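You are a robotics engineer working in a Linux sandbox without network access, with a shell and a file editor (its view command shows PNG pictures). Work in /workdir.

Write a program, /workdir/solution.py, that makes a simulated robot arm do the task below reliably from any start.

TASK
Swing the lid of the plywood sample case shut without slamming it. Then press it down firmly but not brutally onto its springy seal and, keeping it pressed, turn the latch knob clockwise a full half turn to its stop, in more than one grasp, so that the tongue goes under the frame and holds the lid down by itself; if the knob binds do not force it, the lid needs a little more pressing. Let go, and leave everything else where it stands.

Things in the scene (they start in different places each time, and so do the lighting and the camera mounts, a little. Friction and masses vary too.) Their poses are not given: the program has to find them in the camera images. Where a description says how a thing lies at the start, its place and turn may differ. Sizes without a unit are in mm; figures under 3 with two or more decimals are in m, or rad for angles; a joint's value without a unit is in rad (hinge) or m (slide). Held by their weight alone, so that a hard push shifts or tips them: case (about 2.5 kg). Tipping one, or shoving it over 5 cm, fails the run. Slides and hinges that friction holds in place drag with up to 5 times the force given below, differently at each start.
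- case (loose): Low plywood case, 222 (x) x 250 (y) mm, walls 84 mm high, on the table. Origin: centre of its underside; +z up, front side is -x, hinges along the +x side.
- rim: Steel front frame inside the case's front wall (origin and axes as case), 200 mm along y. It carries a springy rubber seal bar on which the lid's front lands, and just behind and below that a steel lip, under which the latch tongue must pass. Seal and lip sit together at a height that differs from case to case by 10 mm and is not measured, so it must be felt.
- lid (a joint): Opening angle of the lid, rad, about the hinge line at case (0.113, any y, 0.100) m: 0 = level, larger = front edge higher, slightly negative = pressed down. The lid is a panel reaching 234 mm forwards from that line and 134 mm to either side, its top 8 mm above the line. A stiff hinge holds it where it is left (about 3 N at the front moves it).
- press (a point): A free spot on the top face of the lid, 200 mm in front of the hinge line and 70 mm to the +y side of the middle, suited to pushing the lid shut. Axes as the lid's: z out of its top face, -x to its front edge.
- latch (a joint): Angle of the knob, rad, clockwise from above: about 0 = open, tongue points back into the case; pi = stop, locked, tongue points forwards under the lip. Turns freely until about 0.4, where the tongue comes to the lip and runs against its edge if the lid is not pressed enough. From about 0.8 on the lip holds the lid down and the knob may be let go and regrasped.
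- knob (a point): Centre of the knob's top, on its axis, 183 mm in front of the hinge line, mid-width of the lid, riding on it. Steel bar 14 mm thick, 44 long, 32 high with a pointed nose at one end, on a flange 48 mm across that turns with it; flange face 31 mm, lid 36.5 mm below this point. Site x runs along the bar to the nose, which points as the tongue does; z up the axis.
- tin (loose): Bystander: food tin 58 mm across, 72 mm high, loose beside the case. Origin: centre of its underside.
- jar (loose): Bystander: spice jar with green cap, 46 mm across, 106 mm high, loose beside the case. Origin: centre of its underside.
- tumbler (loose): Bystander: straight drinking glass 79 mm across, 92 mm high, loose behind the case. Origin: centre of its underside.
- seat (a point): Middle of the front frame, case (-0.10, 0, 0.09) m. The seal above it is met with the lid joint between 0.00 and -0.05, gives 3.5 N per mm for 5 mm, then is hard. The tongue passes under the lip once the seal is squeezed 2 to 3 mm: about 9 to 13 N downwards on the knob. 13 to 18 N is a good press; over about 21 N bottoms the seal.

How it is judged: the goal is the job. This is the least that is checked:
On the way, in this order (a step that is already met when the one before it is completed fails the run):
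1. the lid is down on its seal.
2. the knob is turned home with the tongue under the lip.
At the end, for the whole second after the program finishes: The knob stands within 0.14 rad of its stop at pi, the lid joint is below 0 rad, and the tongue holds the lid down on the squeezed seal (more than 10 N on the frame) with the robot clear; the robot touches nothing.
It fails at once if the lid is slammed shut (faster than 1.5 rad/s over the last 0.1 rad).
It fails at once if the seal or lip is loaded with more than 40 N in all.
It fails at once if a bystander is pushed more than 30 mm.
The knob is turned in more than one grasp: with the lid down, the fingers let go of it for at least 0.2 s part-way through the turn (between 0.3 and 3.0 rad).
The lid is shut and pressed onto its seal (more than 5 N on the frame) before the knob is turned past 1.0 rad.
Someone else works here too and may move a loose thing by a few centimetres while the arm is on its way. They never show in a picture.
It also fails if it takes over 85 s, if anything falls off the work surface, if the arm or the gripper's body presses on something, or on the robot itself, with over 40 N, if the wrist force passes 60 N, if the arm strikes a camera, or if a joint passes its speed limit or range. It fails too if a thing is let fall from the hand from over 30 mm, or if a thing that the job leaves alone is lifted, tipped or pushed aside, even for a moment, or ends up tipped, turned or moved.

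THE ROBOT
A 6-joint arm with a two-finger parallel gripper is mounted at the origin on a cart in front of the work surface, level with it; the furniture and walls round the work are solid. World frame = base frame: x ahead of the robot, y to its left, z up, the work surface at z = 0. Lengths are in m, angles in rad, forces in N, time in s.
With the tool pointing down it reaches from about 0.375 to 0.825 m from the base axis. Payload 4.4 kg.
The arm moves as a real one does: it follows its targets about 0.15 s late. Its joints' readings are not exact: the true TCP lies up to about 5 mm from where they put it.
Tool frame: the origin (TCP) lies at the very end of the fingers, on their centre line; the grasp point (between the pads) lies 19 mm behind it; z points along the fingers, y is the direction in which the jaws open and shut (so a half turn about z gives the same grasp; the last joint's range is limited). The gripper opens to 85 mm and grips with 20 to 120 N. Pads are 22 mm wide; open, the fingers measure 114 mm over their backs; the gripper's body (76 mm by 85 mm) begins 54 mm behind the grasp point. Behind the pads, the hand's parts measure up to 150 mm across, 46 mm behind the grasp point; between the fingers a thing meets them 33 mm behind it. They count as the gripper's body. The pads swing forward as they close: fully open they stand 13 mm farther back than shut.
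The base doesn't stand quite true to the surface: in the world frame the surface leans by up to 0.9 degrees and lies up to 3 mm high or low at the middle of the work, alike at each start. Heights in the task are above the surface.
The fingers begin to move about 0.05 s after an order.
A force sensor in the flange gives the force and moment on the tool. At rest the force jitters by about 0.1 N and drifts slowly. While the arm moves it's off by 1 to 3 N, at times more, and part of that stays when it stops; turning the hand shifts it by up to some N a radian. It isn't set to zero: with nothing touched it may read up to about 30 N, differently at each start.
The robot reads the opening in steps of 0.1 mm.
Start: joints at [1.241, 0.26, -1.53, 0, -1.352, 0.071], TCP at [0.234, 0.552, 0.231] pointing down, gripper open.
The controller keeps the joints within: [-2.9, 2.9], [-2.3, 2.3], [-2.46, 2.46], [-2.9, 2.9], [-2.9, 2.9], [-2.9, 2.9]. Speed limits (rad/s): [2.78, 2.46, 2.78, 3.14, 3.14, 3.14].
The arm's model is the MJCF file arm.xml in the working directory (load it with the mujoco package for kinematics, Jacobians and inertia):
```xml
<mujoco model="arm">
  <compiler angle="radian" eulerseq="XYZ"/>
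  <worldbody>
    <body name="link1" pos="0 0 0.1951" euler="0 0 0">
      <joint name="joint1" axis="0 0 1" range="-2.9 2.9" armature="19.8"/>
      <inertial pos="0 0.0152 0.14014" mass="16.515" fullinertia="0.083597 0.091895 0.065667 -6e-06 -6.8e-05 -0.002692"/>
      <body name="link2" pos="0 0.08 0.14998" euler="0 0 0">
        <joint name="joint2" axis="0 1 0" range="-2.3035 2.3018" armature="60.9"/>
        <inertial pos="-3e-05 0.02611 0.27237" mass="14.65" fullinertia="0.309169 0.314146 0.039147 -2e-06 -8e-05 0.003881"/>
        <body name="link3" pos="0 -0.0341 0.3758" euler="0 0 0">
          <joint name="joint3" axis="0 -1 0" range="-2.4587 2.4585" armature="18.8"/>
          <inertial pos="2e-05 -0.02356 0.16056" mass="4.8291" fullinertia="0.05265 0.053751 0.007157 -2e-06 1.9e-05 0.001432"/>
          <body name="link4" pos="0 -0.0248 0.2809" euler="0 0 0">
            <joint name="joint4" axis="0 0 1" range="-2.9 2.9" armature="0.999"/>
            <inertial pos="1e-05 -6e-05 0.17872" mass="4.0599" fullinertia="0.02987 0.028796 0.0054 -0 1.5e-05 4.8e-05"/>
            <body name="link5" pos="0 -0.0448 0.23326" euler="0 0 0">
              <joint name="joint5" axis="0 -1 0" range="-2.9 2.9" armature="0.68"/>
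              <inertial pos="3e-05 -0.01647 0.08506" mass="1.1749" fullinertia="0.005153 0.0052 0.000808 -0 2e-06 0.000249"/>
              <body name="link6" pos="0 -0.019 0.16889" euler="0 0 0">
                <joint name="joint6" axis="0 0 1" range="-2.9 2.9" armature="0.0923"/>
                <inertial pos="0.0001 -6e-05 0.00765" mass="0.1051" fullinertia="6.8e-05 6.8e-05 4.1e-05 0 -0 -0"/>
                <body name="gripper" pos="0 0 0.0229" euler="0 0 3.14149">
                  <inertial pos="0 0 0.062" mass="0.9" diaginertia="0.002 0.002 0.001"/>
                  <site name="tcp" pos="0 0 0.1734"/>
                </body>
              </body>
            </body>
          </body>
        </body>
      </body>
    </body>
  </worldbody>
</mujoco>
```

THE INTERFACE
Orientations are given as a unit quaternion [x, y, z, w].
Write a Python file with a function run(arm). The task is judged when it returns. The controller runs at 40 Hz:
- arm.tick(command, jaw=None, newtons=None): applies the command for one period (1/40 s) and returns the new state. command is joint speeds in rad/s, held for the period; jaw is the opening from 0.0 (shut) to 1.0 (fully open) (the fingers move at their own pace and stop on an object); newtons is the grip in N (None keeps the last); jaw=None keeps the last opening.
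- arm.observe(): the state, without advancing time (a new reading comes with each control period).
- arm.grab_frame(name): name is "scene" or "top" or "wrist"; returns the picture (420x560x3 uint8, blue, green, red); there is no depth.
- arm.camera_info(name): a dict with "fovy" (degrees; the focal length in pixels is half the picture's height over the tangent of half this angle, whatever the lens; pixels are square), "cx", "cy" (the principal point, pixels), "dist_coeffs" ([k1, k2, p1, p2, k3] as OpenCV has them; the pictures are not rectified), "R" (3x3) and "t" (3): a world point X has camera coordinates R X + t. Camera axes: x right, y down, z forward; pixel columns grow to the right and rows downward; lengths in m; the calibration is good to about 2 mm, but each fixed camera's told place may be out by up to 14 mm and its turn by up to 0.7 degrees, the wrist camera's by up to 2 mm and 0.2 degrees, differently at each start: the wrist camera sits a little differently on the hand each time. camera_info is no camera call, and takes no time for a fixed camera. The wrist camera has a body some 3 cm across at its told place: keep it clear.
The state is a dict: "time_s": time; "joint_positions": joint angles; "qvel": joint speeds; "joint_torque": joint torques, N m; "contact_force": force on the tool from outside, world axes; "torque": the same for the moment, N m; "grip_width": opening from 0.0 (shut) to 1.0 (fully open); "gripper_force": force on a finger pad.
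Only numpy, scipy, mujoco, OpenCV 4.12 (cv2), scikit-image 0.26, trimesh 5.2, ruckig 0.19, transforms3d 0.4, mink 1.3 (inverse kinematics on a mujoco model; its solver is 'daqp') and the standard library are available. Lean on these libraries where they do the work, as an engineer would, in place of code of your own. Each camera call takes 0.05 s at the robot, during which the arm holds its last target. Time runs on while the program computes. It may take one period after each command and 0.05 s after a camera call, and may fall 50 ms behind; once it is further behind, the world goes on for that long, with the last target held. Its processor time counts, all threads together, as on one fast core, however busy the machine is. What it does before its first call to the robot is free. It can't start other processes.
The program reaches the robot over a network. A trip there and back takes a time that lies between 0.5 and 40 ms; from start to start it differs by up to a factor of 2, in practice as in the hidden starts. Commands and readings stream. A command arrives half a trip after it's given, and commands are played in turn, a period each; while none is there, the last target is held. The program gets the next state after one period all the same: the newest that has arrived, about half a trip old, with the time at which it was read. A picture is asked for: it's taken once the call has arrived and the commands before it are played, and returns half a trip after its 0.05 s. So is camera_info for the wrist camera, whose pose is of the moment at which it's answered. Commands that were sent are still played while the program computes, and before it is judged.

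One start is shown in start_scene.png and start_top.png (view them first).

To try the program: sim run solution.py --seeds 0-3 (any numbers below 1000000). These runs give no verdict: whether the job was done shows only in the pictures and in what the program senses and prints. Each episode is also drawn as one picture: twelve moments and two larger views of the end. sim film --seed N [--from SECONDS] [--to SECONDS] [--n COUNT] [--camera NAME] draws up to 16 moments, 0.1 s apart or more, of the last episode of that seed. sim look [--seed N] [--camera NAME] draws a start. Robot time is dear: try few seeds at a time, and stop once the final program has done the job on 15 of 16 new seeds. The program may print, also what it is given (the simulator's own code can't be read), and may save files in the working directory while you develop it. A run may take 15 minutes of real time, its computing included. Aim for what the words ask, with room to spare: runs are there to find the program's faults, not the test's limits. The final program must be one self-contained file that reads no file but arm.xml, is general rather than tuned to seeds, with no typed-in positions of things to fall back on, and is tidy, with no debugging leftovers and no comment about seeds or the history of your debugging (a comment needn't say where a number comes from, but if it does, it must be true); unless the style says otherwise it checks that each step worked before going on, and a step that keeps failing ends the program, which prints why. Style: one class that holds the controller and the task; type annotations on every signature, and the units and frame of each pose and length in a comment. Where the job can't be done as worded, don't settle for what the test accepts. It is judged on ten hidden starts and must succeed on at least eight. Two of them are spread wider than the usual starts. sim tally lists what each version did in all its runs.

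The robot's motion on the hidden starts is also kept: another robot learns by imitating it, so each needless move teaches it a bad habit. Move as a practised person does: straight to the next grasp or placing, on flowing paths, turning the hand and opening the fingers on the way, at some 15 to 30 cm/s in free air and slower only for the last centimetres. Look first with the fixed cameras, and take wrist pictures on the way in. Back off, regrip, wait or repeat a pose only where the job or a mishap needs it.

View /workdir/start_scene.png

View /workdir/start_top.png

```bash
cd /workdir; ls -la; sim --help; cat arm.xml | head -5; nproc; python -V
```

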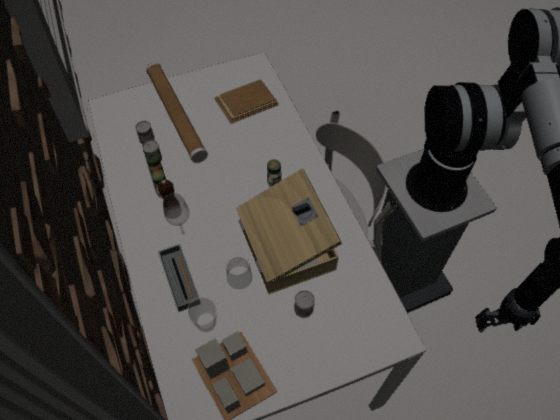

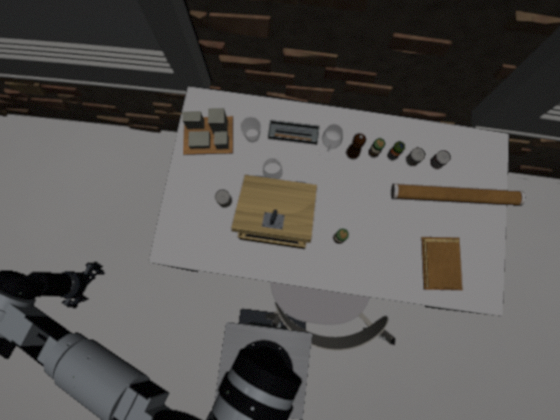

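```text
total 684
drwxr-xr-x  3 agent agent   4096 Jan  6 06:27 .
drwxr-xr-x 23 root  root    4096 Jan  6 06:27 ..
-rw-r--r--  1 agent agent   2074 Jan  1  1970 arm.xml
drwxr-xr-x  2 agent agent   4096 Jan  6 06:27 pics
-rw-r--r--  1 agent agent 374149 Jan  1  1970 start_scene.png
-rw-r--r--  1 agent agent 303322 Jan  1  1970 start_top.png
usage: sim [-h] {run,look,film,tally} ...

positional arguments:
  {run,look,film,tally}

options:
  -h, --help            show this help message and exit
<mujoco model="arm">
  <compiler angle="radian" eulerseq="XYZ"/>
  <worldbody>
    <body name="link1" pos="0 0 0.1951" euler="0 0 0">
      <joint name="joint1" axis="0 0 1" range="-2.9 2.9" armature="19.8"/>
4
Python 3.13.15
```

```bash
cd /workdir; for c in run look film tally; do sim $c --help; done; ls pics; sim tally
```

```text
usage: sim run [-h] [--seeds SEEDS] [--film] program

positional arguments:
  program

options:
  -h, --help     show this help message and exit
  --seeds SEEDS
  --film
usage: sim look [-h] [--seed SEED] [--camera CAMERA]

options:
  -h, --help       show this help message and exit
  --seed SEED
  --camera CAMERA
usage: sim film [-h] [--seed SEED] [--from START] [--to STOP] [--n N]
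                [--camera CAMERA]

options:
  -h, --help       show this help message and exit
  --seed SEED
  --from START
  --to STOP
  --n N
  --camera CAMERA
usage: sim tally [-h] [program]

positional arguments:
  program

options:
  -h, --help  show this help message and exit
no runs yet
```

```bash
cd /workdir; for s in 1 2 3; do sim look --seed $s; done; sim look --seed 1 --camera wrist; ls -la pics
```

```bash
cd /workdir; mkdir -p dev; cat > dev/p0.py <<'E'
import numpy as np, cv2, pickle, time, os
def run(arm):
    s=arm.observe(); print(s)
    d={'s':s}
    for n in ['scene','top','wrist']:
        d[n]=(arm.grab_frame(n),arm.camera_info(n)); print(n,d[n][1], arm.observe()['time_s'])
    k=len([f for f in os.listdir('/workdir/dev') if f.startswith('st_')])
    pickle.dump(d,open(f'/workdir/dev/st_{time.time():.3f}.pkl','wb'))
E
sim run dev/p0.py --seeds 0-1; ls dev pics
```

```text
picture: /workdir/pics/look_1.png
picture: /workdir/pics/look_2.png
picture: /workdir/pics/look_3.png
picture: /workdir/pics/look_4.png
total 1344
drwxr-xr-x 2 agent agent   4096 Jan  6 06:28 .
drwxr-xr-x 3 agent agent   4096 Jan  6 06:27 ..
-rw-r--r-- 1 agent agent 363801 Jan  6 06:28 look_1.png
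-rw-r--r-- 1 agent agent 367647 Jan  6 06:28 look_2.png
-rw-r--r-- 1 agent agent 363666 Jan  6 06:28 look_3.png
-rw-r--r-- 1 agent agent 266424 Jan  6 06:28 look_4.png
```

```text
seed 0: ran (1.57 s)
  peaks (forces smoothed over 0.04 s; joint_speed as a share of its limit): {'wrist_N': 0.04, 'joint_speed': 0.0}
  printed:
    {'time_s': 0.0, 'joint_positions': array([ 1.24119224e+00,  2.60509454e-01, -1.53044491e+00,  7.54989863e-05,
           -1.35169889e+00,  7.12972434e-02]), 'qvel': array([ 0.0018169 , -0.00084343, -0.00281107, -0.0011449 , -0.00304887,
            0.00018546]), 'joint_torque': array([ 6.48162725e-01, -5.68205666e+01,  4.65634073e+01, -1.28291004e+00,
           -2.30314970e-02,  2.23379784e-03]), 'contact_force': array([  4.73975307,   8.37848613, -13.98731239]), 'torque': array([ 0.19912181, -0.26685581, -0.09187607]), 'gripper_force': 0.0, 'grip_width': 0.9995316159250586}
    scene {'fovy': 43.47301879096442, 'cx': 281.4264509891069, 'cy': 208.6370315570841, 'dist_coeffs': array([-0.16433309,  0.        ,  0.        ,  0.        ,  0.        ]), 'R': array([[-0.91661031,  0.39961828, -0.01143533],
           [ 0.34151719,  0.76783238, -0.54203269],
           [-0.20782576, -0.50073812, -0.84027959]]), 't': array([ 0.50592119, -0.0758397 ,  1.75520303])} 0.0667
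    top {'fovy': 57.66402491636071, 'cx': 282.9334854715459, 'cy': 209.68280944714255, 'dist_coeffs': array([-0.06129187,  0.        ,  0.        ,  0.        ,  0.        ]), 'R': array([[-0.01003021, -0.99992245, -0.00738206],
           [-0.97619028,  0.01139136, -0.21661665],
           [ 0.21668394,  0.00503359, -0.97622883]]), 't': array([0.00503766, 0.60766218, 1.35236611])} 0.15
    wrist {'fovy': 65.8530955625022, 'cx': 276.1110168124944, 'cy': 212.24485635497066, 'dist_coeffs': array([0.01164649, 0.        , 0.        , 0.        , 0.        ]), 'R': array([[ 9.20721529e-01, -3.90220276e-01, -5.38643675e-05],
           [-3.75842008e-01, -8.86833232e-01,  2.68830065e-01],
           [-1.04950711e-01, -2.47497384e-01, -9.63187621e-01]]), 't': array([0.02606219, 0.54259459, 0.53955762])} 0.2583
seed 1: ran (1.61 s)
  peaks (forces smoothed over 0.04 s; joint_speed as a share of its limit): {'wrist_N': 0.04, 'joint_speed': 0.0}
  printed:
    {'time_s': 0.0, 'joint_positions': array([ 1.24119355e+00,  2.60510654e-01, -1.53044674e+00,  7.41961555e-05,
           -1.35169852e+00,  7.13007055e-02]), 'qvel': array([-4.79451655e-04,  7.75340518e-04, -2.32129562e-03,  9.89468387e-05,
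            3.34117506e-03,  3.08293910e-03]), 'joint_torque': array([ 6.49401741e-01, -5.68280589e+01,  4.65662352e+01, -1.28206153e+00,
           -1.67177464e-02,  5.26904856e-03]), 'contact_force': array([ 1.0456501 , -8.50887597, -3.62088611]), 'torque': array([-0.0850324 ,  0.03612078, -0.10166666]), 'gripper_force': 0.0, 'grip_width': 0.9995316159250586}
    scene {'fovy': 43.47301879096442, 'cx': 281.4264509891069, 'cy': 208.6370315570841, 'dist_coeffs': array([-0.16433309,  0.        ,  0.        ,  0.        ,  0.        ]), 'R': array([[-0.93599754,  0.351907  , -0.00837058],
           [ 0.30269218,  0.79250295, -0.52944925],
           [-0.17968319, -0.49809691, -0.84830031]]), 't': array([ 0.56422036, -0.1037685 ,  1.75072085])} 0.075
    top {'fovy': 57.66402491636071, 'cx': 282.9334854715459, 'cy': 209.68280944714255, 'dist_coeffs': array([-0.06129187,  0.        ,  0.        ,  0.        ,  0.        ]), 'R': array([[-0.0186456 , -0.99977725, -0.00988859],
           [-0.98093532,  0.02020591, -0.19328121],
           [ 0.19343796,  0.00609622, -0.98109357]]), 't': array([0.00338405, 0.56350092, 1.35760175])} 0.1667
    wrist {'fovy': 65.8530955625022, 'cx': 276.1110168124944, 'cy': 212.24485635497066, 'dist_coeffs': array([0.01164649, 0.        , 0.        , 0.        , 0.        ]), 'R': array([[ 9.20721575e-01, -3.90220166e-01, -5.38361812e-05],
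           [-3.75841925e-01, -8.86833310e-01,  2.68829922e-01],
           [-1.04950601e-01, -2.47497276e-01, -9.63187661e-01]]), 't': array([0.02606101, 0.54259408, 0.53955961])} 0.2917
2 run
dev:
p0.py
st_1799216900.681.pkl
st_1799216903.606.pkl

pics:
look_1.png
look_2.png
look_3.png
look_4.png
```

```bash
cd /workdir; cat > dev/v.py <<'E'
import cv2,numpy as np
ims=[cv2.imread(f'pics/look_{i}.png') for i in (1,2,3,4)]
print([i.shape for i in ims])
cv2.imwrite('dev/o.png',np.vstack([np.hstack(ims[:2]),np.hstack(ims[2:])]))
E
python dev/v.py
```

View /workdir/dev/o.png

```text
[(420, 560, 3), (420, 560, 3), (420, 560, 3), (420, 560, 3)]
```

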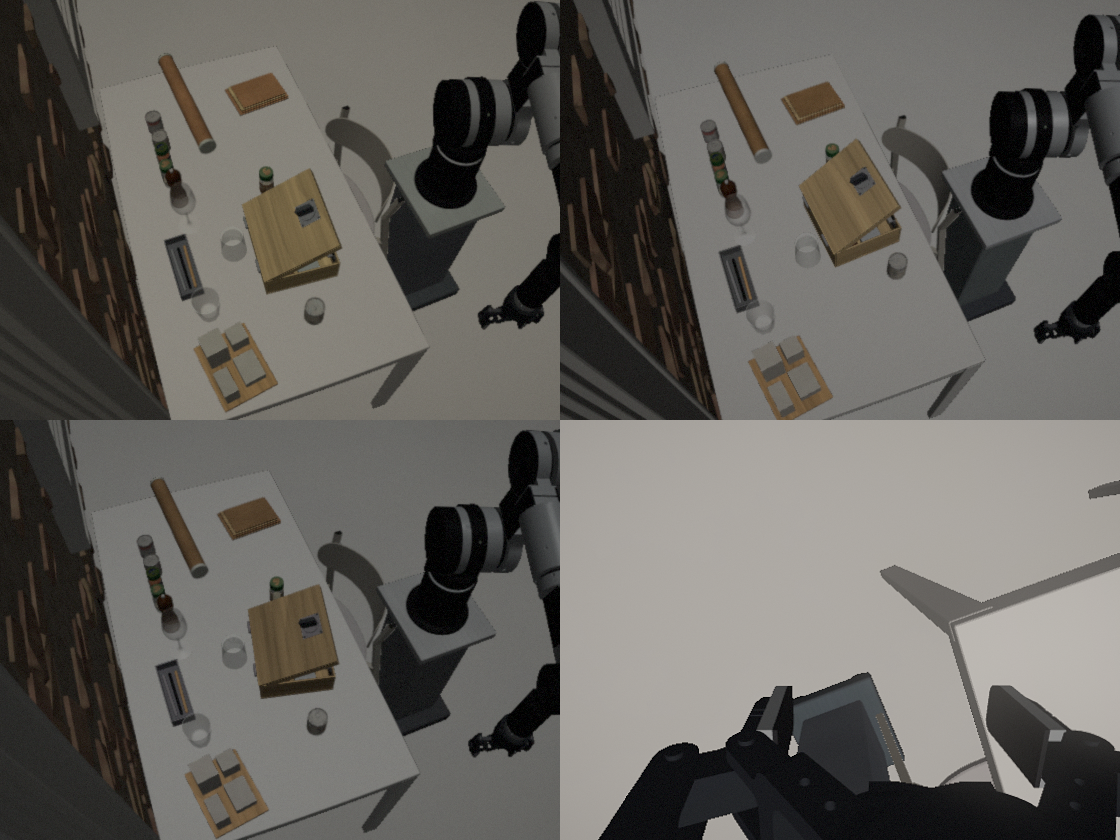

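```bash
cd /workdir; sim run dev/p0.py --seeds 2-7 | grep seed; cat > dev/v.py <<'E'
import cv2,numpy as np,pickle,glob,mujoco
np.set_printoptions(precision=4,suppress=True)
m=mujoco.MjModel.from_xml_path('arm.xml');D=mujoco.MjData(m)
rows=[]
for f in sorted(glob.glob('dev/st_*')):
    d=pickle.load(open(f,'rb'))
    D.qpos[:]=d['s']['joint_positions'];mujoco.mj_kinematics(m,D)
    p=D.site_xpos[0];R=D.site_xmat[0].reshape(3,3)
    c=d['wrist'][1]
    print(R.T@(-c['R'].T@c['t']-p), [-d[n][1]['R'].T@d[n][1]['t'] for n in ('scene','top')])
    r=[]
    for n in ('scene','top'):
        im,c=d[n]; X=c['R']@np.array([.55,.08,.1])+c['t'];f=210/np.tan(np.radians(c['fovy']/2))
        u,v=int(c['cx']+f*X[0]/X[2]),int(c['cy']+f*X[1]/X[2])
        r.append(cv2.resize(im[v-80:v+80,u-80:u+80],None,fx=2.5,fy=2.5,interpolation=cv2.INTER_CUBIC))
    rows.append(np.hstack(r))
print(R,p);print(R.T@d['wrist'][1]['R'].T)
o=np.vstack([np.hstack(rows[i:i+2]) for i in range(0,8,2)])
cv2.imwrite('dev/o.png',cv2.convertScaleAbs(o,alpha=1.6))
E
python dev/v.py
```

View /workdir/dev/o.png

```text
seed 2: ran (1.61 s)
seed 3: ran (1.61 s)
seed 4: ran (1.55 s)
seed 5: ran (1.57 s)
seed 6: ran (1.61 s)
seed 7: ran (1.56 s)
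[ 0.0678 -0.026  -0.1432] [array([0.8741, 0.7557, 1.4349]), array([ 0.2902, -0.0163,  1.4409])]
[ 0.0678 -0.026  -0.1432] [array([0.8544, 0.735 , 1.4395]), array([ 0.3002, -0.0087,  1.4519])]
[ 0.0678 -0.026  -0.1432] [array([0.8472, 0.7411, 1.4402]), array([ 0.2831, -0.0279,  1.4785])]
[ 0.0678 -0.026  -0.1432] [array([0.8593, 0.7545, 1.4452]), array([ 0.2975, -0.0278,  1.4719])]
[ 0.0678 -0.026  -0.1432] [array([0.8642, 0.7634, 1.4634]), array([ 0.2938, -0.0182,  1.4339])]
[ 0.0678 -0.026  -0.1432] [array([0.8632, 0.768 , 1.439 ]), array([ 0.2693, -0.0203,  1.4674])]
[ 0.0678 -0.026  -0.1432] [array([0.8736, 0.77  , 1.4649]), array([ 0.2737, -0.0363,  1.4703])]
[ 0.0678 -0.026  -0.1432] [array([0.8391, 0.7482, 1.4327]), array([ 0.2889, -0.0103,  1.4386])]
[[ 0.3902  0.9207 -0.0004]
 [ 0.9207 -0.3902 -0.001 ]
 [-0.0011  0.     -1.    ]] [0.234  0.5521 0.2307]
[[-0.0001 -0.9635 -0.2678]
 [ 1.     -0.     -0.0001]
 [ 0.0001 -0.2678  0.9635]]
```

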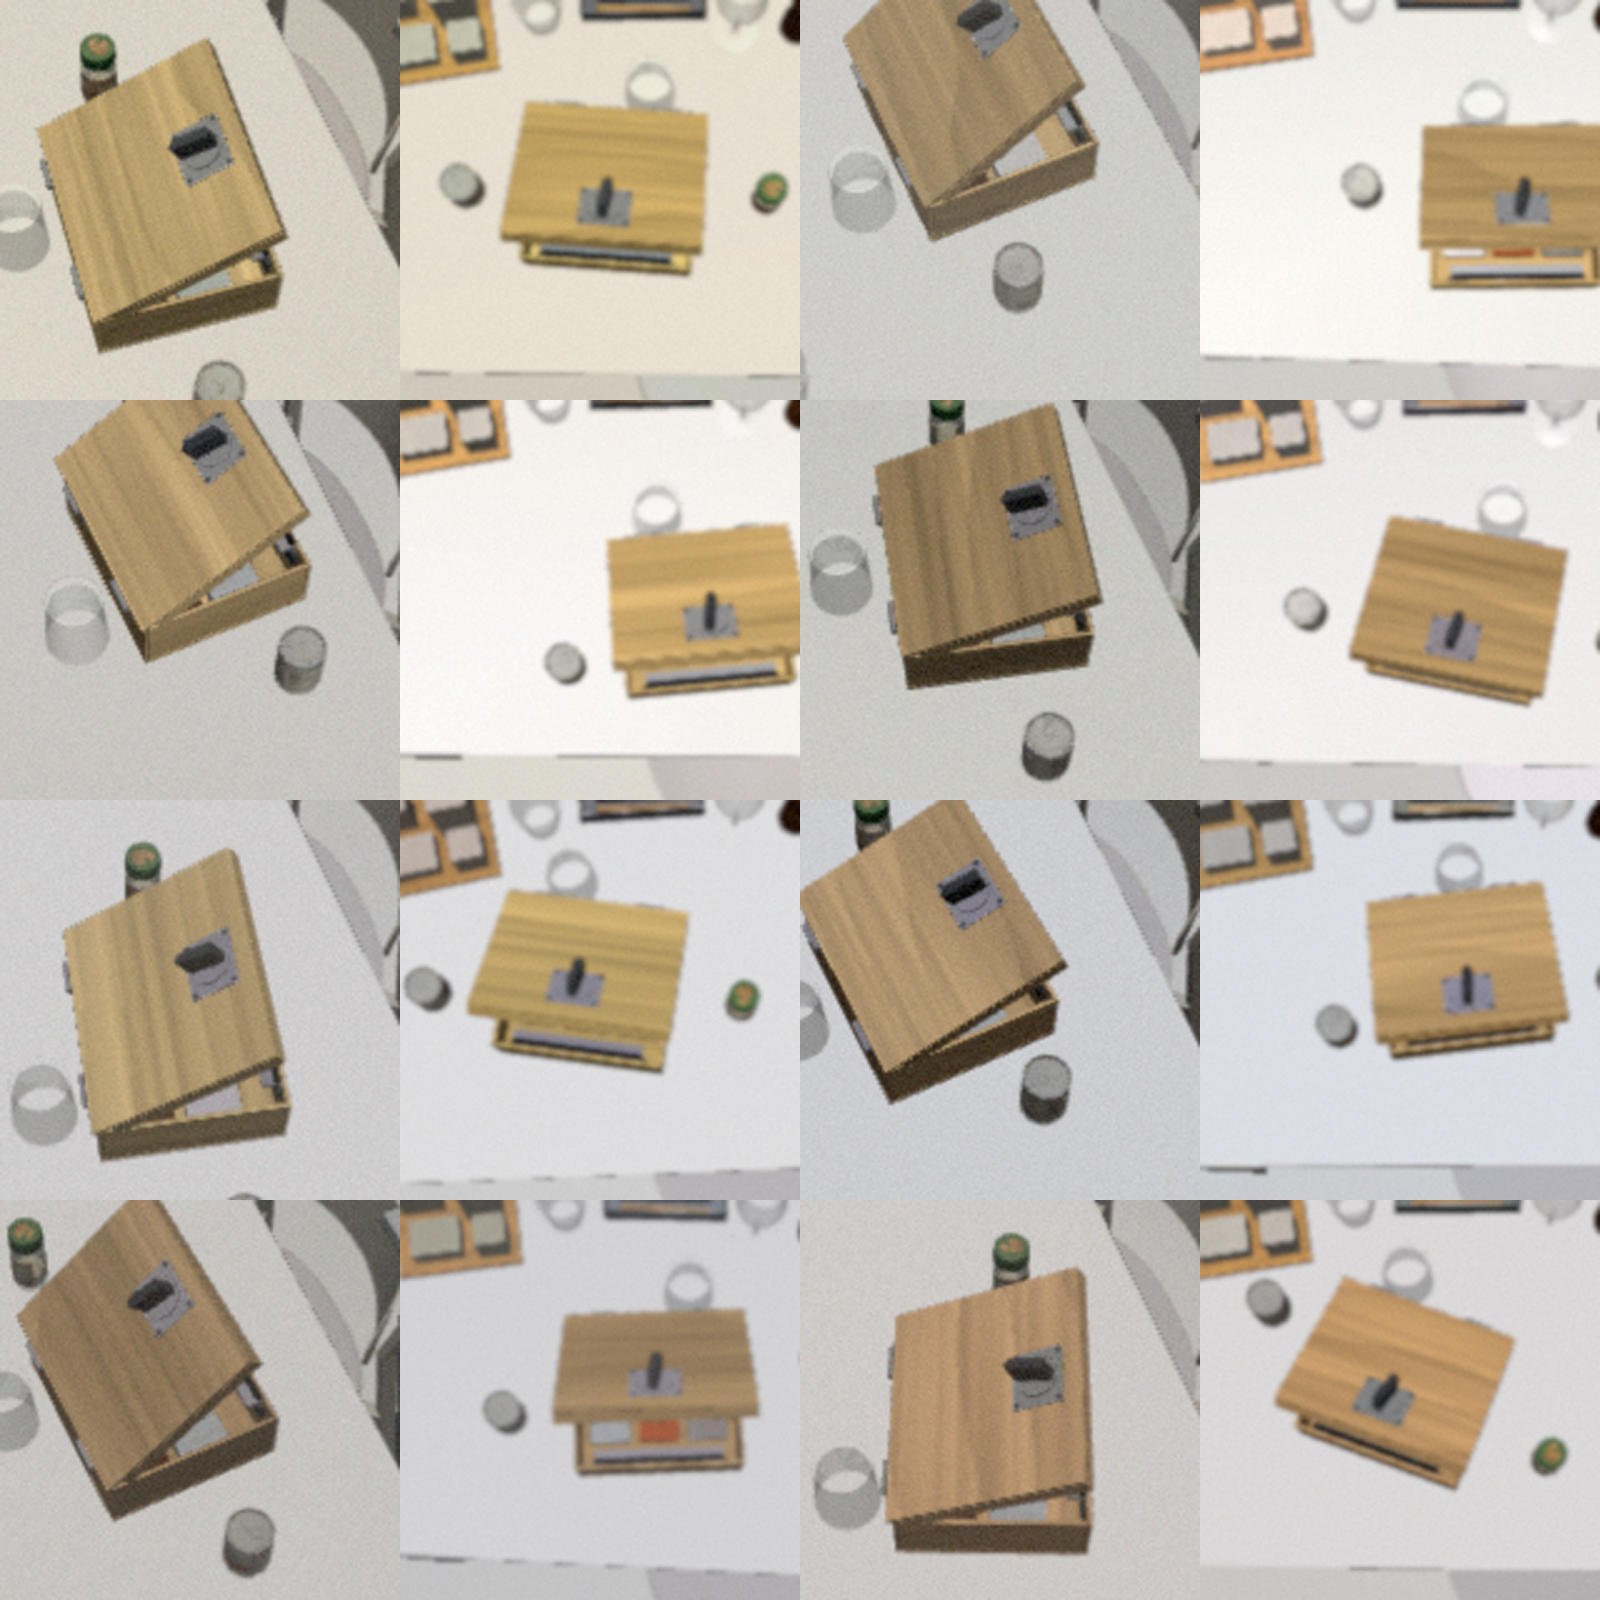

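```bash
cd /workdir; cat > dev/p1.py <<'E'
import numpy as np, cv2, pickle, time, os, mujoco
from scipy.spatial.transform import Rotation as Rot
m=mujoco.MjModel.from_xml_path('/workdir/arm.xml');D=mujoco.MjData(m)
def fk(q):
    D.qpos[:]=q;mujoco.mj_kinematics(m,D);mujoco.mj_comPos(m,D)
    return D.site_xpos[0].copy(),D.site_xmat[0].reshape(3,3).copy()
def ik(q,p,yaw):
    R=Rot.from_euler('z',yaw).as_matrix()@np.diag([1,-1,-1.]);q=q.copy()
    for i in range(4):
        p0,R0=fk(q);J=np.zeros((6,6));mujoco.mj_jacSite(m,D,J[:3],J[3:],0)
        q+=np.linalg.solve(J,np.r_[p-p0,Rot.from_matrix(R@R0.T).as_rotvec()])
    return q
def run(arm):
    s=arm.observe(); d={'s':s}; log=[];pics=[]
    for n in ['scene','top','wrist']:
        d[n]=(arm.grab_frame(n),arm.camera_info(n))
    im,c=d['top'];f=cv2.GaussianBlur(im,(0,0),1).astype(float)
    mk=((f[...,2]-f[...,0])/(f.sum(2)+30)>0.1)&(f[...,2]>50)
    n,l,st,ce=cv2.connectedComponentsWithStats(mk.astype(np.uint8));st[ce[:,1]<140,4]=0;k=1+st[1:,4].argmax()
    F=210/np.tan(np.radians(c['fovy']/2));r=c['R'].T@np.array([(ce[k,0]-c['cx'])/F,(ce[k,1]-c['cy'])/F,1]);o=-c['R'].T@c['t']
    P=o+r*(0.14-o[2])/r[2];print(P)
    S={'q':s['joint_positions'].copy()};p,R=fk(S['q']);S['x']=np.r_[p,np.arctan2(R[1,0],R[0,0])]
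    def tick(x,jaw):
        q=ik(S['q'],x[:3],x[3]);s=arm.tick((q-S['q'])*40,jaw);S['q']=q;S['x']=x;log.append((s,q,x));return s
    def pic():
        a=arm.observe();im=arm.grab_frame('wrist');b=arm.observe();pics.append((im,a,b,len(log)))
    def move(x,T,jaw,at=()):
        x0=S['x'];N=int(T*40)
        for i in range(1,N+1):
            u=i/N;u=u**3*(10-15*u+6*u*u);tick(x0+(np.array(x)-x0)*u,jaw)
            if i in at:pic()
    def rest(jaw):
        for i in range(20):tick(S['x'],jaw)
        pic()
    move([.36,.42,.42,.5],1.5,0)
    move([P[0]-.04,P[1]+.07,.42,0],2,0,(30,45,60));rest(0)
    move([P[0]-.04,P[1]-.07,.42,0],1.2,0,(24,));rest(0)
    move([P[0]-.02,P[1],.33,0],1.2,0.6,(24,));rest(0.6)
    move([P[0]-.02,P[1],.33,1.5],1.5,1);rest(1)
    move([P[0]-.02,P[1],.33,-1.5],2.2,1);rest(1)
    d['log']=log;d['pics']=pics
    pickle.dump(d,open(f'/workdir/dev/w_{time.time():.3f}.pkl','wb'))
E
sim run dev/p1.py --seeds 0,3; cat > dev/v.py <<'E'
import cv2,numpy as np,pickle,glob
d=pickle.load(open(sorted(glob.glob('dev/w_*'))[0],'rb'))
ims=[p[0] for p in d['pics']][:9]
cv2.imwrite('dev/o.png',np.vstack([np.hstack(ims[i:i+3]) for i in (0,3,6)]))
for p in d['pics']:print(p[1]['time_s'],p[2]['time_s'],d['log'][min(p[3],len(d['log'])-1)][0]['time_s'])
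E
python dev/v.py; python -c "import matplotlib; print(matplotlib.__version__)"
```

View /workdir/dev/o.png

```text
seed 0: ran (14.52 s, 0.07 s of it while the program computed)
  peaks (forces smoothed over 0.04 s; joint_speed as a share of its limit): {'wrist_N': 2.21, 'joint_speed': 0.8}
  printed:
    [ 0.54572915 -0.08714511  0.14      ]
seed 3: ran (14.72 s, 0.06 s of it while the program computed)
  peaks (forces smoothed over 0.04 s; joint_speed as a share of its limit): {'wrist_N': 2.01, 'joint_speed': 0.8}
  printed:
    [ 0.5325896  -0.00610404  0.14      ]
seed 0 drawn, picture: /workdir/pics/film_10_0.png
seed 3 drawn, picture: /workdir/pics/film_10_3.png
2 run
2.5083 2.5833 2.6083
2.9583 3.0417 3.0667
3.4167 3.4917 3.5167
4.4917 4.575 4.6
5.175 5.25 5.275
6.35 6.4333 6.4583
7.0333 7.1083 7.1333
8.2083 8.2917 8.3167
10.2917 10.3667 10.3917
13.0667 13.15 13.0667
Traceback (most recent call last):
  File "<string>", line 1, in <module>
    import matplotlib; print(matplotlib.__version__)
    ^^^^^^^^^^^^^^^^^
ModuleNotFoundError: No module named 'matplotlib'
```

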